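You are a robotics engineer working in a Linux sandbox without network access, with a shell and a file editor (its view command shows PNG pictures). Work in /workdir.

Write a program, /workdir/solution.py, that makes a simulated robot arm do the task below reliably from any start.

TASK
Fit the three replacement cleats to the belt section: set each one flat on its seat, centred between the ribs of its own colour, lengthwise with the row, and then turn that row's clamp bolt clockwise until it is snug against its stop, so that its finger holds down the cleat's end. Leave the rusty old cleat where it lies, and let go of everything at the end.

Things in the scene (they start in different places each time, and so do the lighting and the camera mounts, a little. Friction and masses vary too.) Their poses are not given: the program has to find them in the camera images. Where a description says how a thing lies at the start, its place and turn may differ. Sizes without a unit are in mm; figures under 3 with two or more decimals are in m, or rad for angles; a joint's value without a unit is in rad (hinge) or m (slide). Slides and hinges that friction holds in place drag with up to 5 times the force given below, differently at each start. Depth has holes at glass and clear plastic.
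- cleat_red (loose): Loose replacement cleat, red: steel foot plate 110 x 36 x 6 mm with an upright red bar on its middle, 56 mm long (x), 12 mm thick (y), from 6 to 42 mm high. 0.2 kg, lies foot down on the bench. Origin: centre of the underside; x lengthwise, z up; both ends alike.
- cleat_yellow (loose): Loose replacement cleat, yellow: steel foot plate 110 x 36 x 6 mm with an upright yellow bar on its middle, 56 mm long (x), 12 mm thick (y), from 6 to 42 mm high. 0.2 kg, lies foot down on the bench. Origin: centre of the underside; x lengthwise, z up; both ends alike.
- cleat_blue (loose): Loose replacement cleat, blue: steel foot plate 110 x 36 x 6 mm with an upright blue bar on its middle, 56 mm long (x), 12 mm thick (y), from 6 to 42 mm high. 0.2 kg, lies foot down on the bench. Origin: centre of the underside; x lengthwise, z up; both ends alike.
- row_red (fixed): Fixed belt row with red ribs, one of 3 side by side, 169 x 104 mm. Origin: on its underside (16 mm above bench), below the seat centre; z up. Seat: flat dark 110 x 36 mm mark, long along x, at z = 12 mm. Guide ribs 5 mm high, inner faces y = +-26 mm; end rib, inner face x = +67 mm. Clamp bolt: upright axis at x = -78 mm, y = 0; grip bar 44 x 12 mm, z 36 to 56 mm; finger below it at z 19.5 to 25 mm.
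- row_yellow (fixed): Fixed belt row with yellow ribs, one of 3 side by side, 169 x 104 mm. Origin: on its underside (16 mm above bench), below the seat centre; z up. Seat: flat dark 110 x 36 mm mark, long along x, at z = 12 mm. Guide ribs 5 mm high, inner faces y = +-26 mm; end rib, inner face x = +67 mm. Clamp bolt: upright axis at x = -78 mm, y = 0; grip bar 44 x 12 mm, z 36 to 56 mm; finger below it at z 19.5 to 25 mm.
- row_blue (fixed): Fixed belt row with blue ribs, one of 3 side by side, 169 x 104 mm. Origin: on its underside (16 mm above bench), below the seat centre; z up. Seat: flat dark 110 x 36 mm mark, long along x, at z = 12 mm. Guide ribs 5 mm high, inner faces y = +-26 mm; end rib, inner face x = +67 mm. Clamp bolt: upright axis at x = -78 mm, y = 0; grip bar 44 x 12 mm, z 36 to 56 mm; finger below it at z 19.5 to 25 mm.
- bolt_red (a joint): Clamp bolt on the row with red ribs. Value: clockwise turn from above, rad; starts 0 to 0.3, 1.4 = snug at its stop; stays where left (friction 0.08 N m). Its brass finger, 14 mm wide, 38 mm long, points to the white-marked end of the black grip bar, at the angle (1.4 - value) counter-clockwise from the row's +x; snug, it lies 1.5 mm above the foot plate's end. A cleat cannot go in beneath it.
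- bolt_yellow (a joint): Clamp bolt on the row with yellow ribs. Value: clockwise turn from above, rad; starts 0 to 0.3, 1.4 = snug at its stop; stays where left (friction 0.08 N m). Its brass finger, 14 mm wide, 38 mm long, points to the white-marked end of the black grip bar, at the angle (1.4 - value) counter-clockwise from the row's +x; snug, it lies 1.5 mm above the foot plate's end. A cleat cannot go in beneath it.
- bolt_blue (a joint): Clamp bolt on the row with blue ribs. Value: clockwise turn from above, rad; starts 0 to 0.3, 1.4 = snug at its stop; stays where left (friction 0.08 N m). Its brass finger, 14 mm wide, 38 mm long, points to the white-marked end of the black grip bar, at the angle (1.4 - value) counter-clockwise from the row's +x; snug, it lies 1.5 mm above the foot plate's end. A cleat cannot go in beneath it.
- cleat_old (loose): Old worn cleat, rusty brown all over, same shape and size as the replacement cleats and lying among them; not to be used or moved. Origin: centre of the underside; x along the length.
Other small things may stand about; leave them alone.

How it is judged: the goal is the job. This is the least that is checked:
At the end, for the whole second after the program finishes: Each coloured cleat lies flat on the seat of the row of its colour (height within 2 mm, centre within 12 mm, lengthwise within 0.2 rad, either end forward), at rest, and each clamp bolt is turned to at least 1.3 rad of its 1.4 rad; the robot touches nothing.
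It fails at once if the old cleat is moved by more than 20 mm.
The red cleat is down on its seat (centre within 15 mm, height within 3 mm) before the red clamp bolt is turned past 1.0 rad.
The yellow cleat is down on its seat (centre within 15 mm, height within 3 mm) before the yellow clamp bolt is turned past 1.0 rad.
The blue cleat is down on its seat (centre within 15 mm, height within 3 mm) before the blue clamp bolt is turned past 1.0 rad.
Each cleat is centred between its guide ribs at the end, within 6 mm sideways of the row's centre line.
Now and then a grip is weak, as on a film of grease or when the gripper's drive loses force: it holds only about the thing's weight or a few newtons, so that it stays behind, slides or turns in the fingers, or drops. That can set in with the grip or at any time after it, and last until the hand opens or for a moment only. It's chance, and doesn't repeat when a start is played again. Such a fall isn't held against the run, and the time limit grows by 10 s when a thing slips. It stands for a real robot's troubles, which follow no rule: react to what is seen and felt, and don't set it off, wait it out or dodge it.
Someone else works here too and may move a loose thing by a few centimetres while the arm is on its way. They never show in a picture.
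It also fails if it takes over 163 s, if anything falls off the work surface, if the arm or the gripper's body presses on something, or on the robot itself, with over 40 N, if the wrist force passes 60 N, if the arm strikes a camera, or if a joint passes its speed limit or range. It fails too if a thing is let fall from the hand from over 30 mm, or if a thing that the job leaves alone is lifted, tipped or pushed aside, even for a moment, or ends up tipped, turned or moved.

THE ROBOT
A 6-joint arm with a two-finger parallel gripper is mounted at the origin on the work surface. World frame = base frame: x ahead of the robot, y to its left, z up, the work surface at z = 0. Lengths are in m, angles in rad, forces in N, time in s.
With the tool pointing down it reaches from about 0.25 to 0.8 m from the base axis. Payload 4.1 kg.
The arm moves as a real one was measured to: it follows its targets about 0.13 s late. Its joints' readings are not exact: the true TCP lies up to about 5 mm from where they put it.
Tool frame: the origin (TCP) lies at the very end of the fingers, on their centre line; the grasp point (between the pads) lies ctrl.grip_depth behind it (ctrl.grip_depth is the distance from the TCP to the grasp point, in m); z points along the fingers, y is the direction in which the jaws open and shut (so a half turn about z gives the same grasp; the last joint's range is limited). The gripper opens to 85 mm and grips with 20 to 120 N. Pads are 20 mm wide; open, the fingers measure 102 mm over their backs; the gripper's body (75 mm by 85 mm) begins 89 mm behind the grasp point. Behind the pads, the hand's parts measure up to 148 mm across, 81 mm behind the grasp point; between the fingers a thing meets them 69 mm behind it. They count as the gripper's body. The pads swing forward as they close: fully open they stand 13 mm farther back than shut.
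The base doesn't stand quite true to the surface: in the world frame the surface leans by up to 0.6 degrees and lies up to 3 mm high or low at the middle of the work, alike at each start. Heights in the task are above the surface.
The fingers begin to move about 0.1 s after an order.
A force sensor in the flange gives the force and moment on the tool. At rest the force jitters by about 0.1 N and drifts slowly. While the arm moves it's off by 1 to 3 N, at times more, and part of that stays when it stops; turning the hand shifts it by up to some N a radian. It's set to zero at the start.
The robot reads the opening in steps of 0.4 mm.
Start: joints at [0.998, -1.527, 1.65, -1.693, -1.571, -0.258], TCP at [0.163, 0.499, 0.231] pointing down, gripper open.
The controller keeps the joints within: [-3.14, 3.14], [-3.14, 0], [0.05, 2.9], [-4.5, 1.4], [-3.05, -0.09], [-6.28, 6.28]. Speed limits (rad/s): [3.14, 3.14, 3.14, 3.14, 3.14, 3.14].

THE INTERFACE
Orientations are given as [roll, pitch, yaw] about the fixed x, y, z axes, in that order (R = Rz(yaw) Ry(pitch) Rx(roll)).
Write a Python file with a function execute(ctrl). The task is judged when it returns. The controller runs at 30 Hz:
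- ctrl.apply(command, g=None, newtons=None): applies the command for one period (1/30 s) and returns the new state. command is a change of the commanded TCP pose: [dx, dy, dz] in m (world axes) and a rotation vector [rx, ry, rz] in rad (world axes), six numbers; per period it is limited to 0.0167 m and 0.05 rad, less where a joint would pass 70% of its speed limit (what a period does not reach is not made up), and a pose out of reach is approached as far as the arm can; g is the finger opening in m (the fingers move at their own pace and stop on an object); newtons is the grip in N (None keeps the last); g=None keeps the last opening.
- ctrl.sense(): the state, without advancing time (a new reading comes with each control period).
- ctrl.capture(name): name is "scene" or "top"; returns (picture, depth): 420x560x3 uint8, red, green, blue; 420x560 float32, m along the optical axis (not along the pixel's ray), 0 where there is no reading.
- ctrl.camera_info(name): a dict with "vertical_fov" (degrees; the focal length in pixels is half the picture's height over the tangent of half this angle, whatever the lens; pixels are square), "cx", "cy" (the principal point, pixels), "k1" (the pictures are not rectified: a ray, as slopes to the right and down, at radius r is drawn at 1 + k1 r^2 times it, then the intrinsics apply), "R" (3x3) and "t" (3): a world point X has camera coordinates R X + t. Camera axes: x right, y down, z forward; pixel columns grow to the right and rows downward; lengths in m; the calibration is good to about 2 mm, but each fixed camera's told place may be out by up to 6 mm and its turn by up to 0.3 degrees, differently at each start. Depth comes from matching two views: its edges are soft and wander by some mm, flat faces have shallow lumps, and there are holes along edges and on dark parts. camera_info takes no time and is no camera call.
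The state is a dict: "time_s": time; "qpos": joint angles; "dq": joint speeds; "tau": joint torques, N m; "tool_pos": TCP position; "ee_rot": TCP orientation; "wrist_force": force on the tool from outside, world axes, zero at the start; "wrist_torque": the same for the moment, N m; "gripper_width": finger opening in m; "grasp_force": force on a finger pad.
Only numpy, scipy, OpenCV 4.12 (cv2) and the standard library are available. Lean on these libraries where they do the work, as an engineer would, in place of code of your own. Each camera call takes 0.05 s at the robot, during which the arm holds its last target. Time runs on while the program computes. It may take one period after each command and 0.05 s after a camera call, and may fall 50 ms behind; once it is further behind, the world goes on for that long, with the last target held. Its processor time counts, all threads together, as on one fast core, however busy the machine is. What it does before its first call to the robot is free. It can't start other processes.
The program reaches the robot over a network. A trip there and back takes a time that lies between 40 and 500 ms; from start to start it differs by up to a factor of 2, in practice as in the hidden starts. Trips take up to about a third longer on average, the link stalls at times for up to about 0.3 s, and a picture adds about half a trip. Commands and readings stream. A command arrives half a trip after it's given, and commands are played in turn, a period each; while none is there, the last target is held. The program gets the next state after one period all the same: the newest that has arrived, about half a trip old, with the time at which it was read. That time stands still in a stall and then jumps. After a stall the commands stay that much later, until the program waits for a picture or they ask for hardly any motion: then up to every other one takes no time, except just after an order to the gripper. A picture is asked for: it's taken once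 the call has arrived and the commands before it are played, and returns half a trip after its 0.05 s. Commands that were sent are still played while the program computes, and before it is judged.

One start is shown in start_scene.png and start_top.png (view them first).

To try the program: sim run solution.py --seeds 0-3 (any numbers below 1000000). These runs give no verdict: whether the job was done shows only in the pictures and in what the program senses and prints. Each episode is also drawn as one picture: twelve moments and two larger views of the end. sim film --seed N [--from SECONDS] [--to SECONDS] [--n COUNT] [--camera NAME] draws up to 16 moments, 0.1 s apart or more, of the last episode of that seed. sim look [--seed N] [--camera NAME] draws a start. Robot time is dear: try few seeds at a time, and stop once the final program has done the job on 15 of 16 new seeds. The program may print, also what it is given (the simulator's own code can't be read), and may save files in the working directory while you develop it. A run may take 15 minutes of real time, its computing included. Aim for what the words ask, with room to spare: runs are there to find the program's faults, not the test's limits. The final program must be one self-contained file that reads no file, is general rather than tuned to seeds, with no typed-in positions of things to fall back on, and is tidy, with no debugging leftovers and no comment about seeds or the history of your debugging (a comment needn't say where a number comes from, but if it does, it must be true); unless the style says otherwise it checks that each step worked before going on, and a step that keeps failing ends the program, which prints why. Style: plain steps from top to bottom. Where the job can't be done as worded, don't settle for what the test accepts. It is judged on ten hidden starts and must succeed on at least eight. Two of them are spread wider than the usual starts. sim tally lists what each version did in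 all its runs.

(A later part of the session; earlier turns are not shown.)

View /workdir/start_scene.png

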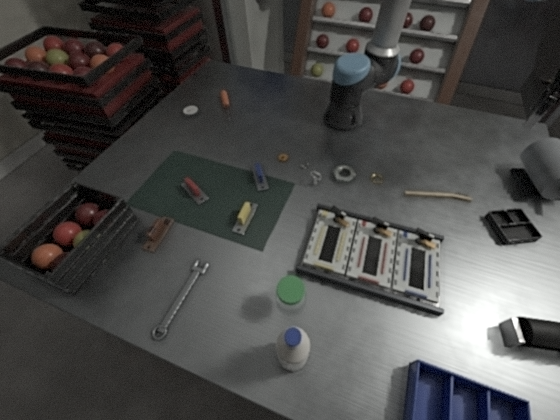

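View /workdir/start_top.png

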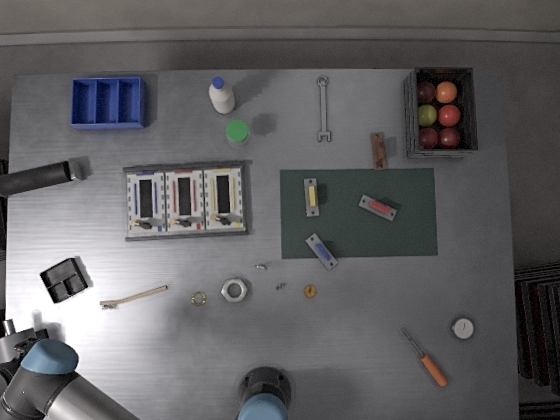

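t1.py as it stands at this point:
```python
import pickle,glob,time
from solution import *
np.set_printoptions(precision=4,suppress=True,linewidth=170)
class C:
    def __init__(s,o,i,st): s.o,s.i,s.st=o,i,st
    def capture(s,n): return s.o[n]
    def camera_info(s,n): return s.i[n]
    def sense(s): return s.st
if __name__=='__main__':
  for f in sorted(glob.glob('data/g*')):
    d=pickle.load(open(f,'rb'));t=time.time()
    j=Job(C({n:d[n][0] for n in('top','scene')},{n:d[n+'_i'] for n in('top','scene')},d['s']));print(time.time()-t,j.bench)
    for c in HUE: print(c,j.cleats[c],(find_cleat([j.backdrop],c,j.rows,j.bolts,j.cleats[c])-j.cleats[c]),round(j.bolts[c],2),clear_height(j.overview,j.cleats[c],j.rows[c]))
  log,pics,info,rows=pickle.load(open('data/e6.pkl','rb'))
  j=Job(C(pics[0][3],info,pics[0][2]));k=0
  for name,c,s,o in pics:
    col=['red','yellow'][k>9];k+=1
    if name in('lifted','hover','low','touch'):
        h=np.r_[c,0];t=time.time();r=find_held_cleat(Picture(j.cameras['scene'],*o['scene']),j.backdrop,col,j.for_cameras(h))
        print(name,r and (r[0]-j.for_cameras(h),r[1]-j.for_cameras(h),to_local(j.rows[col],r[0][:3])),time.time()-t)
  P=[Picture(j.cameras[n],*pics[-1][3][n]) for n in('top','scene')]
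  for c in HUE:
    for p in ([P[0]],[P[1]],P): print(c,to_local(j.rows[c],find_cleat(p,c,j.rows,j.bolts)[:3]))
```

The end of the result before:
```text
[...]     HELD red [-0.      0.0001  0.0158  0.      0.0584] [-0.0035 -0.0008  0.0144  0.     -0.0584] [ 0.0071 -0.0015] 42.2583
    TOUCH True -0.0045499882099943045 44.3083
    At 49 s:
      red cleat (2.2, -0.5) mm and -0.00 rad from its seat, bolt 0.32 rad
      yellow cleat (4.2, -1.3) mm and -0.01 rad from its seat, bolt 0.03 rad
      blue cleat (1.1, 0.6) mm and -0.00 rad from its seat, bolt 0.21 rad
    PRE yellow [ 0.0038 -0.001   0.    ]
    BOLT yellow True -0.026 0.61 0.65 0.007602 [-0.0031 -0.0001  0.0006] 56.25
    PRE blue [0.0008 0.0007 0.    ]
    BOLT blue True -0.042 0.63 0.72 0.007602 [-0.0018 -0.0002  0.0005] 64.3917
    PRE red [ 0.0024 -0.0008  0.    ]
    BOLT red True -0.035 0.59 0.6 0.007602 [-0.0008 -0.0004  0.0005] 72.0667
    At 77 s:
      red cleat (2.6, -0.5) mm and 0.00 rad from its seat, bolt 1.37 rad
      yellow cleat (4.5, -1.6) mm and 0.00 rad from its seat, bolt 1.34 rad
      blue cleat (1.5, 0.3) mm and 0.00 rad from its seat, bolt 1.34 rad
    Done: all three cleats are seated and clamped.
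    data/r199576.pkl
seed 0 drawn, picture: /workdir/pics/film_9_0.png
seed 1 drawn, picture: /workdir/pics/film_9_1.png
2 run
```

```bash
cd /workdir; cat > t2.py <<'E'
import sys
from t1 import *
T=[]
for f in sys.argv[1:]:
  log,pics,info=pickle.load(open(f,'rb'))
  j=Job(C({p[0]:p[2] for p in pics[:2]},info,pics[0][1]))
  tt=np.array([l[1]['time_s'] for l in log]);F=np.array([np.linalg.norm(l[1]['wrist_force']) for l in log])
  print(f,[(round(tt[i],1),round(F[i])) for i in np.flatnonzero((F==ndimage.maximum_filter1d(F,60))&(F>12))])
  for n,s,o in pics[2:]:
    if n!='scene' or s['gripper_width']>.02: continue
    h=make_pose(s['tool_pos'],s['ee_rot'][2],s['ee_rot'][1]);col=min(HUE,key=lambda c:np.linalg.norm((j.rows[c]-h)[:2]))
    p=Picture(j.cameras['scene'],*o);hc=j.for_cameras(h);r=find_held_cleat(p,j.backdrop,col,hc)
    print(col,round(s['time_s'],1),r and (r[0]-hc,r[1]-hc))
    u,v=p.camera.project(hc[:3]-[0,0,.01]).astype(int);K=5
    im=cv2.resize(o[0][v-32:v+32,u-24:u+24,::-1],None,fx=K,fy=K,interpolation=cv2.INTER_CUBIC)
    if r:
      for _,c in placed(PLATE[1:]+BAR[:1],r[0])+placed(pad(1)[:1]+pad(-1)[:1],r[1]):
        cv2.polylines(im,[cv2.convexHull(((p.camera.project(c)-[u-24,v-32]+.5)*K).astype(np.int32))],True,(0,255,0),1)
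    hh=cv2.applyColorMap(np.clip((p.height-(hc[2]-.05))/.1*255,0,255).astype(np.uint8),cv2.COLORMAP_TURBO)
    T.append(np.vstack([im,cv2.resize(hh[v-32:v+32,u-24:u+24],None,fx=K,fy=K,interpolation=cv2.INTER_NEAREST)]))
while len(T)%6: T.append(T[0]*0)
cv2.imwrite('pics/a.png',np.vstack([np.hstack(T[i:i+6]) for i in range(0,len(T),6)]))
E
python3 t2.py data/r199775.pkl data/r199576.pkl
```

View /workdir/pics/a.png

```text
data/r199775.pkl [(np.float64(17.3), 17), (np.float64(30.6), 12), (np.float64(55.4), 19), (np.float64(63.2), 41), (np.float64(71.6), 44), (np.float64(80.4), 46)]
blue 13.4 (array([ 0.0054, -0.009 , -0.0143,  0.    ,  0.0232]), array([ 0.0129, -0.0109,  0.    ,  0.    ,  0.    ]))
blue 14.9 None
red 32.3 (array([ 0.004 , -0.0025, -0.0251,  0.    , -0.2463]), array([ 0.0112, -0.0043,  0.    ,  0.    ,  0.    ]))
red 33.8 None
yellow 50.7 (array([ 0.0123, -0.0034, -0.0179,  0.    , -0.0291]), array([ 0.0022, -0.0008,  0.    ,  0.    ,  0.    ]))
yellow 52.3 (array([ 0.0149, -0.0035, -0.0192,  0.    , -0.0302]), array([ 0.0073, -0.0016,  0.    ,  0.    ,  0.    ]))
data/r199576.pkl [(np.float64(30.7), 12), (np.float64(44.5), 14), (np.float64(52.6), 37), (np.float64(60.9), 35), (np.float64(68.8), 24)]
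yellow 11.9 (array([-0.0045,  0.0029, -0.0155,  0.    ,  0.0262]), array([-0.0042,  0.003 ,  0.    ,  0.    ,  0.    ]))
yellow 13.5 (array([-0.0053,  0.0023, -0.016 ,  0.    ,  0.0352]), array([-0.0052,  0.0024,  0.    ,  0.    ,  0.    ]))
blue 27.2 (array([-0.0032,  0.0021, -0.0137,  0.    ,  0.0169]), array([-0.0044,  0.0018,  0.    ,  0.    ,  0.    ]))
blue 28.7 (array([-0.0022,  0.0012, -0.0141,  0.    ,  0.0292]), array([-0.0044,  0.0007,  0.    ,  0.    ,  0.    ]))
red 40.9 (array([-0.0035,  0.0023, -0.0138,  0.    ,  0.042 ]), array([-0.0061,  0.0017,  0.    ,  0.    ,  0.    ]))
red 42.5 (array([-0.0035,  0.0023, -0.0142,  0.    ,  0.0577]), array([-0.007 ,  0.0015,  0.    ,  0.    ,  0.    ]))
```

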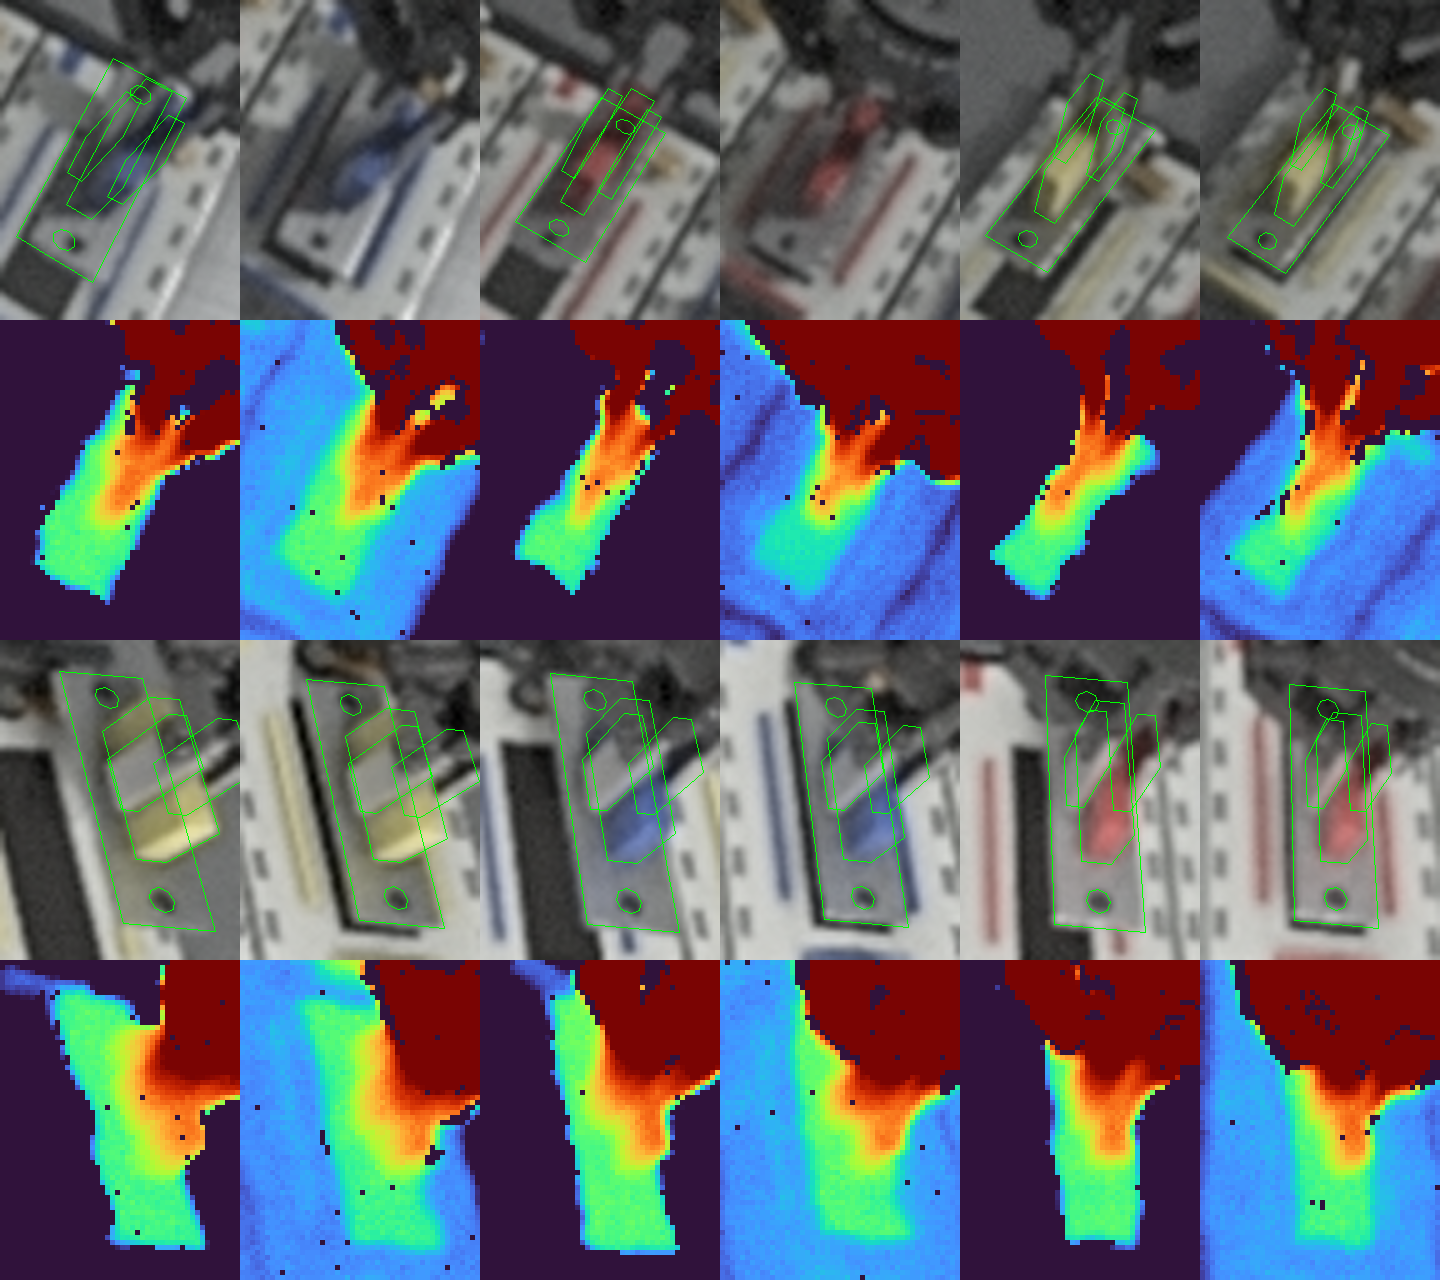

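```bash
cd /workdir; cat > t3.py <<'E'
import sys,pickle,numpy as np
np.set_printoptions(suppress=True,linewidth=170)
log,pics,info=pickle.load(open(sys.argv[1],'rb'));a,b=map(float,sys.argv[2:4])
p=pics[0][1]['tool_pos'].copy()
for k,(c,s) in enumerate(log):
    p=p+c[0][:3]
    if a<s['time_s']<b and k%int(sys.argv[4])==0: print('%.2f'%s['time_s'],(p*1000).round(1),((s['tool_pos']-p)*1000).round(1),s['ee_rot'][2].round(3),s['wrist_force'].round(1),s['wrist_torque'].round(2),round(s['gripper_width'],4),round(s['grasp_force']),c[1:])
E
python3 t3.py data/r199775.pkl 79.7 84.6 2;echo; python3 t3.py data/r199576.pkl 52 56.8 2
```

```text
79.77 [413.4 116.8  65.7] [-0.1  0.   0.8] 0.972 [ 1.  -0.4  0.6] [-0.02 -0.04 -0.01] 0.0358 0 (None, None)
79.82 [413.4 116.8  65.7] [-0.1  0.   0.3] 0.972 [ 1.2 -0.6  0.4] [-0.02 -0.04 -0.01] 0.0358 0 (None, None)
79.90 [413.4 116.8  65.7] [-0.   0.   0.1] 0.972 [ 1.2 -0.   0.5] [-0.02 -0.03  0.  ] 0.0358 0 (None, None)
79.97 [413.4 116.8  65.7] [-0.  0.  0.] 0.972 [ 1.1 -0.3  0.5] [-0.03 -0.03 -0.01] 0.0358 0 (0.0, 20)
80.03 [413.4 116.8  65.7] [-0. -0. -0.] 0.972 [ 1.2 -0.2  0.3] [-0.01 -0.04 -0.01] 0.0358 0 (0.0, 20)
80.09 [413.4 116.8  65.7] [ 0.  0. -0.] 0.972 [ 1.1 -0.4  0.4] [-0.02 -0.03 -0.01] 0.0358 0 (0.0, 20)
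80.17 [413.4 116.8  65.7] [-0.  0. -0.] 0.972 [ 0.8 -0.5  0.4] [-0.02 -0.04 -0.01] 0.0358 0 (0.0, 20)
80.22 [413.4 116.8  65.7] [-0.  0. -0.] 0.972 [ 1.1 -0.3  0.5] [-0.02 -0.04 -0.01] 0.0311 0 (0.0, 20)
80.28 [413.5 116.7  65.8] [ 1.1 -0.9  0.6] 0.971 [ 20.7 -14.7  -4.8] [-4.58 -5.81 -0.02] 0.0228 12 (0.0, 20)
80.37 [414.1 116.3  65.8] [ 2.3 -1.8  1.1] 0.97 [ 35.7 -20.8 -20.4] [ -6.19 -10.32  -0.07] 0.0156 20 (0.0, 20)
80.42 [415.  115.7  65.8] [ 1.6 -1.3  1.1] 0.97 [ 35.8 -20.5 -19.4] [ -6.17 -10.28  -0.08] 0.0152 20 (0.0, 20)
80.50 [415.7 115.2  65.7] [ 0.9 -0.9  1.1] 0.97 [ 35.5 -20.5 -19.3] [ -6.12 -10.27  -0.07] 0.0152 20 (0.0, 20)
80.55 [416.3 114.8  65.7] [ 0.5 -0.6  1.1] 0.97 [ 35.6 -20.3 -19.5] [ -6.07 -10.27  -0.08] 0.0148 20 (0.0, 20)
80.63 [416.8 114.5  65.7] [ 0.6 -0.6  1.2] 0.97 [ 34.8 -20.  -19.2] [ -6.05 -10.23  -0.08] 0.0134 20 (0.0, 20)
80.69 [417.3 114.1  65.7] [ 0.6 -0.7  1.2] 0.97 [ 35.1 -20.3 -18.6] [ -6.05 -10.17  -0.08] 0.0119 19 (0.0, 20)
80.75 [417.9 113.7  65.7] [ 0.7 -0.7  1.2] 0.97 [ 34.6 -20.  -18.4] [ -6.04 -10.11  -0.09] 0.0105 19 (0.0, 20)
80.83 [418.4 113.4  65.7] [ 0.6 -0.6  1. ] 0.97 [ 26.7 -16.7 -11. ] [-5.1  -7.8  -0.13] 0.0105 20 (0.0, 20)
80.90 [418.8 113.1  65.8] [ 0.4 -0.5  0.9] 0.97 [ 21.8 -15.   -6.3] [-4.54 -6.36 -0.17] 0.0105 21 (0.0, 20)
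80.97 [419.1 112.8  66. ] [ 0.3 -0.4  0.7] 0.97 [ 17.7 -13.1  -2.5] [-3.98 -4.98 -0.18] 0.0105 21 (None, 60)
81.02 [419.3 112.6  66.1] [ 0.3 -0.3  0.6] 0.97 [ 14.3 -11.8   0.5] [-3.55 -4.01 -0.16] 0.0105 21 (None, 60)
81.10 [419.5 112.4  66.2] [ 0.4 -0.3  0.6] 0.971 [ 6.3 -9.8 10.5] [-2.84 -1.52 -0.12] 0.0065 66 (None, 60)
81.17 [419.7 112.3  66.4] [ 0.4 -0.2  0.4] 0.971 [ 4.2 -8.2 11. ] [-2.37 -0.88 -0.12] 0.0065 66 (None, 60)
81.22 [419.7 112.2  66.6] [ 0.4 -0.2  0.2] 0.971 [ 2.9 -7.  11.1] [-2.01 -0.46 -0.11] 0.0065 66 (None, None)
81.29 [419.8 112.1  66.8] [ 0.4 -0.1  0.1] 0.971 [ 1.8 -5.6 10.9] [-1.64 -0.15 -0.1 ] 0.0065 66 (None, None)
81.37 [419.9 112.   66.9] [ 0.4 -0.1  0. ] 0.97 [ 1.8 -4.3  8.4] [-1.28 -0.15 -0.06] 0.0065 66 (None, None)
81.43 [420. 112.  67.] [ 0.2 -0.1 -0. ] 0.954 [ 2.1 -3.2  6.1] [-0.95 -0.17  0.08] 0.0065 66 (None, None)
81.49 [420.  111.9  67. ] [ 0.2 -0.  -0. ] 0.923 [ 1.3 -2.7  5.7] [-0.6  -0.04  0.08] 0.0065 66 (None, None)
81.54 [420.  111.9  67. ] [ 0.1  0.  -0. ] 0.891 [ 1.4 -2.   4.7] [-0.29  0.14  0.09] 0.0065 66 (None, None)
81.63 [420.  111.9  67.1] [-0.1  0.1 -0. ] 0.826 [-0.7 -0.6  4.3] [0.24 0.53 0.09] 0.0065 66 (None, None)
81.69 [420.  111.9  67.1] [-0.1  0.2 -0. ] 0.784 [-0.8  1.1  4.6] [0.56 0.86 0.09] 0.0065 66 (None, None)
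81.76 [420.  112.   67.1] [-0.2  0.2 -0.1] 0.734 [-1.4  2.2  6.9] [0.91 1.28 0.1 ] 0.0065 66 (None, None)
81.83 [420.  112.   67.1] [-0.2  0.3 -0.1] 0.684 [-2.4  3.1  5.5] [1.24 1.64 0.1 ] 0.0065 66 (None, None)
81.87 [419.9 112.1  67.2] [-0.2  0.3 -0.1] 0.653 [-3.4  3.2  6.2] [1.43 1.86 0.1 ] 0.0065 66 (None, None)
81.96 [419.8 112.2  67.2] [-0.2  0.4 -0.2] 0.585 [-4.4  4.2  7.9] [1.87 2.21 0.1 ] 0.0065 66 (None, None)
82.03 [419.7 112.3  67.2] [-0.2  0.4 -0.2] 0.535 [-5.1  5.1  6.8] [2.2  2.35 0.11] 0.0065 66 (None, None)
82.09 [419.6 112.5  67.2] [-0.2  0.5 -0.2] 0.485 [-5.2  5.5  6.7] [2.51 2.42 0.11] 0.0065 66 (None, None)
82.16 [419.5 112.6  67.3] [-0.2  0.5 -0.2] 0.435 [-5.3  6.8  7.2] [2.78 2.4  0.11] 0.0065 66 (None, None)
82.23 [419.4 112.8  67.3] [-0.2  0.5 -0.2] 0.379 [-4.4  8.   5.3] [3.03 2.26 0.11] 0.0065 66 (None, None)
82.27 [419.3 113.   67.3] [-0.2  0.4 -0.2] 0.354 [-3.2  7.8  6.2] [3.12 2.17 0.1 ] 0.0065 66 (None, None)
82.36 [419.2 113.1  67.3] [-0.2  0.5 -0.2] 0.285 [-2.7  7.3  4.1] [3.36 1.89 0.09] 0.0065 66 (None, None)
82.42 [419.2 113.3  67.3] [-0.2  0.5 -0.2] 0.235 [-3.1  7.8  4. ] [3.51 1.67 0.1 ] 0.0065 66 (None, None)
82.50 [419.1 113.5  67.2] [-0.3  0.6 -0.2] 0.179 [-1.3  7.1  3.2] [3.64 1.43 0.1 ] 0.0065 66 (None, None)
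82.57 [419.  113.7  67.2] [-0.2  0.6 -0.1] 0.129 [-1.   7.1  2.9] [3.77 1.23 0.09] 0.0065 66 (None, None)
82.63 [419.  113.9  67.2] [-0.2  0.6 -0.1] 0.079 [-0.7  8.6  1.7] [3.87 1.06 0.09] 0.0065 65 (None, None)
82.68 [418.9 114.1  67.2] [-0.2  0.6 -0.1] 0.041 [0.5 9.  1.7] [3.94 0.93 0.08] 0.0065 65 (None, None)
82.76 [418.9 114.3  67.2] [-0.2  0.6 -0.1] -0.015 [1.  8.3 1.8] [4.04 0.71 0.08] 0.0065 65 (None, None)
82.83 [418.9 114.5  67.2] [-0.2  0.6 -0.1] -0.064 [1.5 7.7 1.4] [4.09 0.55 0.08] 0.0065 65 (None, None)
82.89 [418.8 114.7  67.1] [-0.1  0.6 -0.1] -0.104 [2.1 8.1 1.6] [4.04 0.37 0.06] 0.0065 65 (None, None)
82.96 [418.8 114.9  67.1] [-0.1  0.6 -0. ] -0.13 [2.3 7.7 0.9] [3.86 0.26 0.06] 0.0065 65 (None, None)
83.02 [418.8 115.1  67.1] [-0.1  0.5 -0. ] -0.145 [3.  6.4 1. ] [3.63 0.16 0.06] 0.0065 65 (None, None)
83.08 [418.8 115.3  67.1] [-0.1  0.4 -0. ] -0.154 [3.  5.8 0.7] [3.31 0.08 0.05] 0.0065 65 (None, None)
83.16 [418.8 115.4  67.1] [-0.1  0.4 -0. ] -0.16 [3.5 4.4 0.8] [2.92 0.02 0.05] 0.0065 65 (None, None)
83.22 [418.7 115.5  67.1] [-0.1  0.4 -0. ] -0.163 [3.4 3.1 0.5] [ 2.57 -0.01  0.05] 0.0065 65 (None, None)
83.29 [418.7 115.6  67.1] [-0.1  0.4 -0. ] -0.165 [4.1 2.  0.4] [ 2.25 -0.06  0.05] 0.0065 65 (None, None)
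83.37 [418.7 115.7  67.1] [-0.1  0.4 -0. ] -0.173 [3.5 1.4 0.1] [ 2.04 -0.1   0.04] 0.0065 65 (None, None)
83.42 [418.7 115.8  67.1] [-0.1  0.4 -0. ] -0.18 [3.6 1.4 0. ] [ 1.92 -0.11  0.05] 0.0065 65 (None, None)
83.50 [418.7 115.8  67.1] [-0.   0.4 -0. ] -0.193 [3.8 0.7 0.3] [ 1.76 -0.19  0.04] 0.0065 65 (None, None)
83.57 [418.7 115.9  67.1] [-0.   0.3 -0. ] -0.201 [4.3 0.2 0.4] [ 1.67 -0.21  0.05] 0.0065 65 (None, None)
83.62 [418.7 116.   67.1] [-0.   0.3 -0. ] -0.207 [ 4.4 -0.3 -0. ] [ 1.6  -0.22  0.05] 0.0065 65 (None, None)
83.67 [418.7 116.   67.1] [-0.   0.3 -0. ] -0.212 [ 4.1  0.  -0.1] [ 1.54 -0.25  0.05] 0.0065 65 (None, None)
83.76 [418.7 116.1  67.1] [-0.   0.3 -0. ] -0.224 [ 4.2 -0.2 -0.4] [ 1.47 -0.29  0.03] 0.0065 65 (None, None)
83.81 [418.8 116.2  67.1] [-0.   0.3 -0. ] -0.231 [ 4.4 -0.9 -0.1] [ 1.43 -0.32  0.03] 0.0065 65 (None, None)
83.88 [418.8 116.2  67.1] [-0.   0.3 -0. ] -0.24 [ 4.3 -0.8  0.1] [ 1.37 -0.31  0.03] 0.0065 65 (None, None)
83.96 [418.8 116.3  67.1] [-0.   0.3 -0. ] -0.248 [ 4.  -1.4 -0.3] [ 1.24 -0.3   0.12] 0.0065 65 (None, None)
84.03 [418.8 116.3  67.1] [-0.   0.2 -0. ] -0.258 [ 4.  -1.8 -0.3] [ 1.13 -0.28  0.34] 0.0065 65 (None, None)
84.09 [418.8 116.4  67.1] [-0.   0.2 -0. ] -0.265 [ 4.1 -1.7 -0.6] [ 0.98 -0.28  0.49] 0.0065 66 (0.036, None)
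84.17 [418.8 116.4  67.1] [-0.   0.3 -0. ] -0.274 [ 4.2 -2.7 -0.4] [ 0.81 -0.29  0.67] 0.0065 66 (0.036, None)
84.22 [418.8 116.4  67.1] [-0.   0.3 -0. ] -0.28 [ 4.3 -3.2 -0.2] [ 0.68 -0.29  0.79] 0.0065 67 (0.036, None)
84.30 [418.8 116.4  67.1] [0.  0.3 0. ] -0.29 [ 3.9 -3.6 -0.4] [ 0.51 -0.28  0.96] 0.0065 67 (0.036, None)
84.35 [418.8 116.4  67.1] [-0.1  0.2 -0.1] -0.293 [ 6.4 -4.5 -8.9] [ 0.14 -1.16  0.55] 0.0101 27 (0.036, None)
84.42 [418.8 116.4  67.1] [-0.1  0.  -0.1] -0.296 [ 3.5 -5.1  0.4] [-0.19 -0.14 -0.06] 0.021 0 (0.036, None)
84.49 [418.8 116.4  67.1] [-0.  0. -0.] -0.297 [ 3.7 -5.   0.5] [-0.19 -0.13 -0.06] 0.0311 0 (0.036, None)
84.56 [418.8 116.4  67.9] [-0.   0.  -0.8] -0.298 [ 3.4 -5.1  0.5] [-0.19 -0.11 -0.06] 0.0358 0 (None, None)

52.02 [521.5 388.7  61. ] [-0.1 -0.   3.4] 1.599 [ 0.3 -0.   0.5] [ 0.01 -0.01 -0.02] 0.0358 0 (None, None)
52.08 [521.5 388.7  61. ] [-0.1 -0.   1.2] 1.599 [0.3 0.2 0.2] [ 0.01 -0.01 -0.02] 0.0358 0 (None, None)
52.14 [521.5 388.7  61. ] [-0.1 -0.   0.4] 1.599 [0.9 0.7 0.7] [ 0.01 -0.   -0.02] 0.0358 0 (None, None)
52.21 [521.5 388.7  61. ] [-0.  -0.   0.1] 1.599 [0.9 0.8 0.5] [ 0.01 -0.01 -0.01] 0.0358 0 (None, None)
52.28 [521.5 388.7  61. ] [-0. -0.  0.] 1.599 [0.9 0.6 0.8] [-0.   -0.01 -0.01] 0.0358 0 (0.0, 20)
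52.35 [521.5 388.7  61. ] [ 0. -0. -0.] 1.599 [1.  0.7 0.6] [ 0.01 -0.02 -0.01] 0.0358 0 (0.0, 20)
52.40 [521.5 388.7  61. ] [-0.  0. -0.] 1.599 [1.  0.7 0.7] [-0.   -0.01 -0.03] 0.0358 0 (0.0, 20)
52.48 [521.5 388.7  61. ] [-0. -0. -0.] 1.599 [1.  0.6 0.7] [ 0.01 -0.   -0.01] 0.0358 0 (0.0, 20)
52.53 [521.5 388.7  61. ] [ 0. -0. -0.] 1.599 [1.1 0.7 0.6] [ 0.02 -0.02 -0.01] 0.029 0 (0.0, 20)
52.59 [521.5 388.7  61. ] [ 0. -0. -0.] 1.599 [1.  0.7 0.7] [ 0.02 -0.01 -0.02] 0.0203 0 (0.0, 20)
52.68 [521.3 388.7  61.2] [-1.6  0.1  0. ] 1.6 [-22.5  -6.   18.3] [-1.99  6.94  0.24] 0.0105 23 (0.0, 20)
52.73 [520.7 388.7  61.4] [-1.   0.2 -0.2] 1.6 [-21.8  -5.5  17.6] [-1.96  6.87  0.24] 0.0105 23 (0.0, 20)
52.82 [520.2 388.6  61.5] [-0.6  0.2 -0.3] 1.6 [-21.7  -5.6  17.4] [-1.96  6.82  0.23] 0.0105 23 (0.0, 20)
52.88 [519.9 388.6  61.7] [-0.2  0.2 -0.4] 1.6 [-20.9  -5.   16.5] [-1.87  6.6   0.24] 0.0105 23 (None, 60)
52.95 [519.6 388.6  61.7] [-0.1  0.2 -0.5] 1.6 [-17.   -3.7  12. ] [-1.39  5.39  0.24] 0.0105 23 (None, 60)
53.02 [519.3 388.6  61.8] [-0.   0.2 -0.3] 1.6 [-14.2  -2.8  10.5] [-1.13  4.46  0.29] 0.0076 66 (None, 60)
53.08 [519.2 388.6  61.9] [-0.   0.1 -0.3] 1.6 [-10.5  -1.4   6.9] [-0.75  3.28  0.31] 0.0076 66 (None, 60)
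53.14 [519.  388.7  61.9] [-0.   0.1 -0.3] 1.6 [-7.8 -0.5  4.6] [-0.46  2.46  0.32] 0.0076 66 (None, None)
53.20 [519.  388.7  61.8] [-0.   0.1 -0.2] 1.6 [-5.6  0.3  2.6] [-0.26  1.79  0.32] 0.0076 66 (None, None)
53.27 [518.9 388.7  61.8] [-0.1  0.  -0.1] 1.599 [-3.2  0.8  0.7] [-0.07  1.12  0.32] 0.0076 65 (None, None)
53.35 [518.9 388.7  61.8] [-0.1  0.  -0.1] 1.582 [-1.3  1.   0.1] [0.01 0.7  0.32] 0.0076 65 (None, None)
53.41 [518.8 388.7  61.7] [-0.1  0.  -0.1] 1.551 [-1.5  0.1 -0.2] [0.01 0.5  0.33] 0.0076 65 (None, None)
53.48 [518.8 388.7  61.7] [-0.1  0.  -0.1] 1.502 [-1.1  1.   0.1] [0.   0.34 0.33] 0.0076 65 (None, None)
53.54 [518.8 388.7  61.7] [-0.1  0.  -0.1] 1.46 [-0.3  1.4 -0.5] [-0.03  0.29  0.34] 0.0076 65 (None, None)
53.60 [518.8 388.7  61.7] [-0.1 -0.  -0.1] 1.417 [-0.4 -0.3 -0.2] [-0.05  0.25  0.34] 0.0076 65 (None, None)
53.68 [518.7 388.7  61.7] [-0.1  0.  -0.1] 1.355 [0.4 0.4 0.4] [-0.07  0.22  0.34] 0.0076 65 (None, None)
53.74 [518.7 388.7  61.7] [-0.1 -0.  -0.1] 1.311 [-1.5  0.5 -0.2] [-0.09  0.2   0.33] 0.0076 65 (None, None)
53.82 [518.7 388.7  61.7] [-0.1 -0.  -0. ] 1.255 [-0.3  0.3 -0.4] [-0.1   0.18  0.34] 0.0076 65 (None, None)
53.88 [518.7 388.7  61.7] [-0. -0. -0.] 1.211 [-0.3 -1.2  0. ] [-0.13  0.17  0.34] 0.0076 65 (None, None)
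53.95 [518.7 388.7  61.7] [-0.1 -0.  -0. ] 1.155 [-0.3 -0.5  0.1] [-0.15  0.15  0.34] 0.0076 65 (None, None)
54.02 [518.7 388.7  61.6] [-0. -0. -0.] 1.105 [-1.1 -0.2  0.1] [-0.14  0.15  0.35] 0.0076 65 (None, None)
54.08 [518.7 388.7  61.6] [-0. -0. -0.] 1.055 [-1.  -0.9 -0.2] [-0.16  0.13  0.34] 0.0076 65 (None, None)
54.12 [518.7 388.7  61.6] [-0. -0. -0.] 1.024 [-0.9 -2.   0.4] [-0.16  0.12  0.34] 0.0076 65 (None, None)
54.22 [518.6 388.7  61.6] [-0.  0. -0.] 0.955 [-1.1  0.2  0.8] [-0.16  0.11  0.35] 0.0076 65 (None, None)
54.27 [518.6 388.7  61.6] [-0. -0. -0.] 0.911 [-1.3 -0.2  0.4] [-0.17  0.11  0.35] 0.0076 65 (None, None)
54.35 [518.6 388.7  61.6] [-0. -0. -0.] 0.855 [-0.6 -0.9  0.2] [-0.16  0.1   0.33] 0.0076 65 (None, None)
54.41 [518.6 388.7  61.6] [-0. -0. -0.] 0.811 [-0.5 -2.1  0.9] [-0.16  0.1   0.35] 0.0076 65 (None, None)
54.48 [518.6 388.7  61.6] [-0. -0. -0.] 0.755 [-1.  -0.5  0.8] [-0.16  0.09  0.34] 0.0076 65 (None, None)
54.54 [518.6 388.7  61.6] [-0. -0. -0.] 0.711 [-1.5 -1.2  0.5] [-0.17  0.09  0.34] 0.0076 65 (None, None)
54.62 [518.6 388.7  61.6] [-0. -0. -0.] 0.655 [-1.3 -1.1  0.1] [-0.16  0.09  0.34] 0.0076 65 (None, None)
54.67 [518.6 388.7  61.6] [ 0. -0. -0.] 0.611 [-1.9 -1.1  0.3] [-0.14  0.08  0.34] 0.0076 65 (None, None)
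54.75 [518.6 388.7  61.6] [ 0.  0. -0.] 0.555 [-2. -1.  0.] [-0.15  0.09  0.34] 0.0076 65 (None, None)
54.80 [518.6 388.7  61.6] [ 0.  0. -0.] 0.518 [-1.9 -0.9  0.5] [-0.15  0.07  0.34] 0.0076 65 (None, None)
54.88 [518.6 388.7  61.6] [ 0. -0. -0.] 0.455 [-2.2 -0.9  0.1] [-0.13  0.06  0.35] 0.0076 65 (None, None)
54.94 [518.5 388.6  61.6] [ 0.  0. -0.] 0.412 [-2.  -1.6  0.2] [-0.13  0.05  0.33] 0.0076 65 (None, None)
54.99 [518.5 388.6  61.6] [ 0. -0. -0.] 0.38 [-2.4 -0.5  1.2] [-0.12  0.03  0.33] 0.0076 65 (None, None)
55.08 [518.5 388.6  61.6] [ 0. -0. -0.] 0.342 [-3.1 -0.4  0.7] [-0.11  0.02  0.33] 0.0076 65 (None, None)
55.14 [518.5 388.6  61.6] [ 0. -0. -0.] 0.325 [-2.1 -0.1  0.6] [-0.1  -0.    0.33] 0.0076 65 (None, None)
55.21 [518.5 388.6  61.6] [ 0. -0. -0.] 0.316 [-2.6 -0.2  0.1] [-0.08 -0.03  0.33] 0.0076 65 (None, None)
55.28 [518.5 388.6  61.6] [ 0.1 -0.  -0. ] 0.31 [-1.9 -0.4  0.4] [-0.06 -0.06  0.32] 0.0076 65 (None, None)
55.34 [518.5 388.6  61.6] [ 0.1 -0.  -0. ] 0.307 [-1.8 -0.4  0.2] [-0.05 -0.09  0.32] 0.0076 65 (None, None)
55.40 [518.5 388.6  61.6] [ 0.1  0.  -0. ] 0.306 [-1.9 -0.6  0.2] [-0.04 -0.1   0.33] 0.0076 65 (None, None)
55.48 [518.5 388.6  61.6] [ 0. -0. -0.] 0.298 [-1.7 -0.2  0. ] [-0.02 -0.13  0.33] 0.0076 65 (None, None)
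55.55 [518.5 388.6  61.6] [ 0. -0. -0.] 0.287 [-1.3 -0.2  0.3] [-0.02 -0.14  0.33] 0.0076 65 (None, None)
55.62 [518.5 388.6  61.6] [ 0. -0. -0.] 0.277 [-1.8 -0.1  0.5] [-0.03 -0.14  0.33] 0.0076 65 (None, None)
55.68 [518.5 388.6  61.6] [ 0. -0. -0.] 0.27 [-1.8  0.  -0. ] [-0.01 -0.15  0.33] 0.0076 65 (None, None)
55.75 [518.5 388.6  61.6] [ 0. -0. -0.] 0.262 [-2.3 -0.4  0.3] [-0.01 -0.14  0.33] 0.0076 65 (None, None)
55.80 [518.5 388.6  61.6] [ 0.  0. -0.] 0.256 [-2.  -0.7  0.5] [-0.02 -0.14  0.33] 0.0076 65 (None, None)
55.87 [518.5 388.6  61.6] [ 0.1 -0.  -0. ] 0.246 [-2.2 -0.2  0.1] [-0.02 -0.13  0.33] 0.0076 65 (None, None)
55.94 [518.5 388.6  61.6] [ 0.1 -0.  -0. ] 0.236 [-2.   0.2 -0.1] [-0.02 -0.13  0.33] 0.0076 65 (None, None)
56.02 [518.5 388.6  61.6] [ 0.1 -0.  -0. ] 0.228 [-1.8 -0.5  0.4] [-0.01 -0.14  0.32] 0.0076 65 (None, None)
56.08 [518.5 388.6  61.6] [ 0.  0. -0.] 0.22 [-1.9 -0.1  0.3] [-0.01 -0.16  0.33] 0.0076 65 (None, None)
56.15 [518.5 388.6  61.6] [ 0.1 -0.   0. ] 0.211 [-2.1 -0.2  0. ] [-0.01 -0.16  0.33] 0.0076 65 (None, None)
56.19 [518.5 388.6  61.6] [ 0.1 -0.  -0. ] 0.206 [-2.   0.1  0.5] [-0.03 -0.16  0.46] 0.0076 65 (None, None)
56.28 [518.5 388.6  61.6] [ 0.  0. -0.] 0.194 [-1.8 -0.6 -0.2] [-0.06 -0.17  0.72] 0.0076 66 (0.036, None)
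56.35 [518.5 388.6  61.6] [ 0.  0. -0.] 0.186 [-2.  -0.4  0.4] [-0.1  -0.17  0.88] 0.0076 67 (0.036, None)
56.42 [518.5 388.6  61.6] [ 0.  0. -0.] 0.178 [-1.6 -1.   0.2] [-0.12 -0.18  1.02] 0.0076 67 (0.036, None)
56.48 [518.5 388.6  61.6] [0. 0. 0.] 0.172 [-1.7 -1.1  0.3] [-0.13 -0.21  1.1 ] 0.0076 68 (0.036, None)
56.55 [518.5 388.6  61.6] [-0.1 -0.  -0.3] 0.168 [-3.4 -0.5 -1.5] [ 0.05  0.11 -0.01] 0.0134 0 (0.036, None)
56.62 [518.5 388.6  61.6] [-0.  -0.  -0.1] 0.167 [-2.6 -0.5  0.1] [-0.01  0.02 -0.01] 0.0235 0 (0.036, None)
56.66 [518.5 388.6  61.6] [-0.  0. -0.] 0.166 [-2.6 -0.2 -0.2] [-0.01  0.01 -0.01] 0.0297 0 (0.036, None)
56.74 [518.5 388.6  62.4] [ 0.  -0.  -0.8] 0.166 [-2.6 -0.   0.1] [-0.01  0.01 -0.01] 0.0358 0 (None, None)
```

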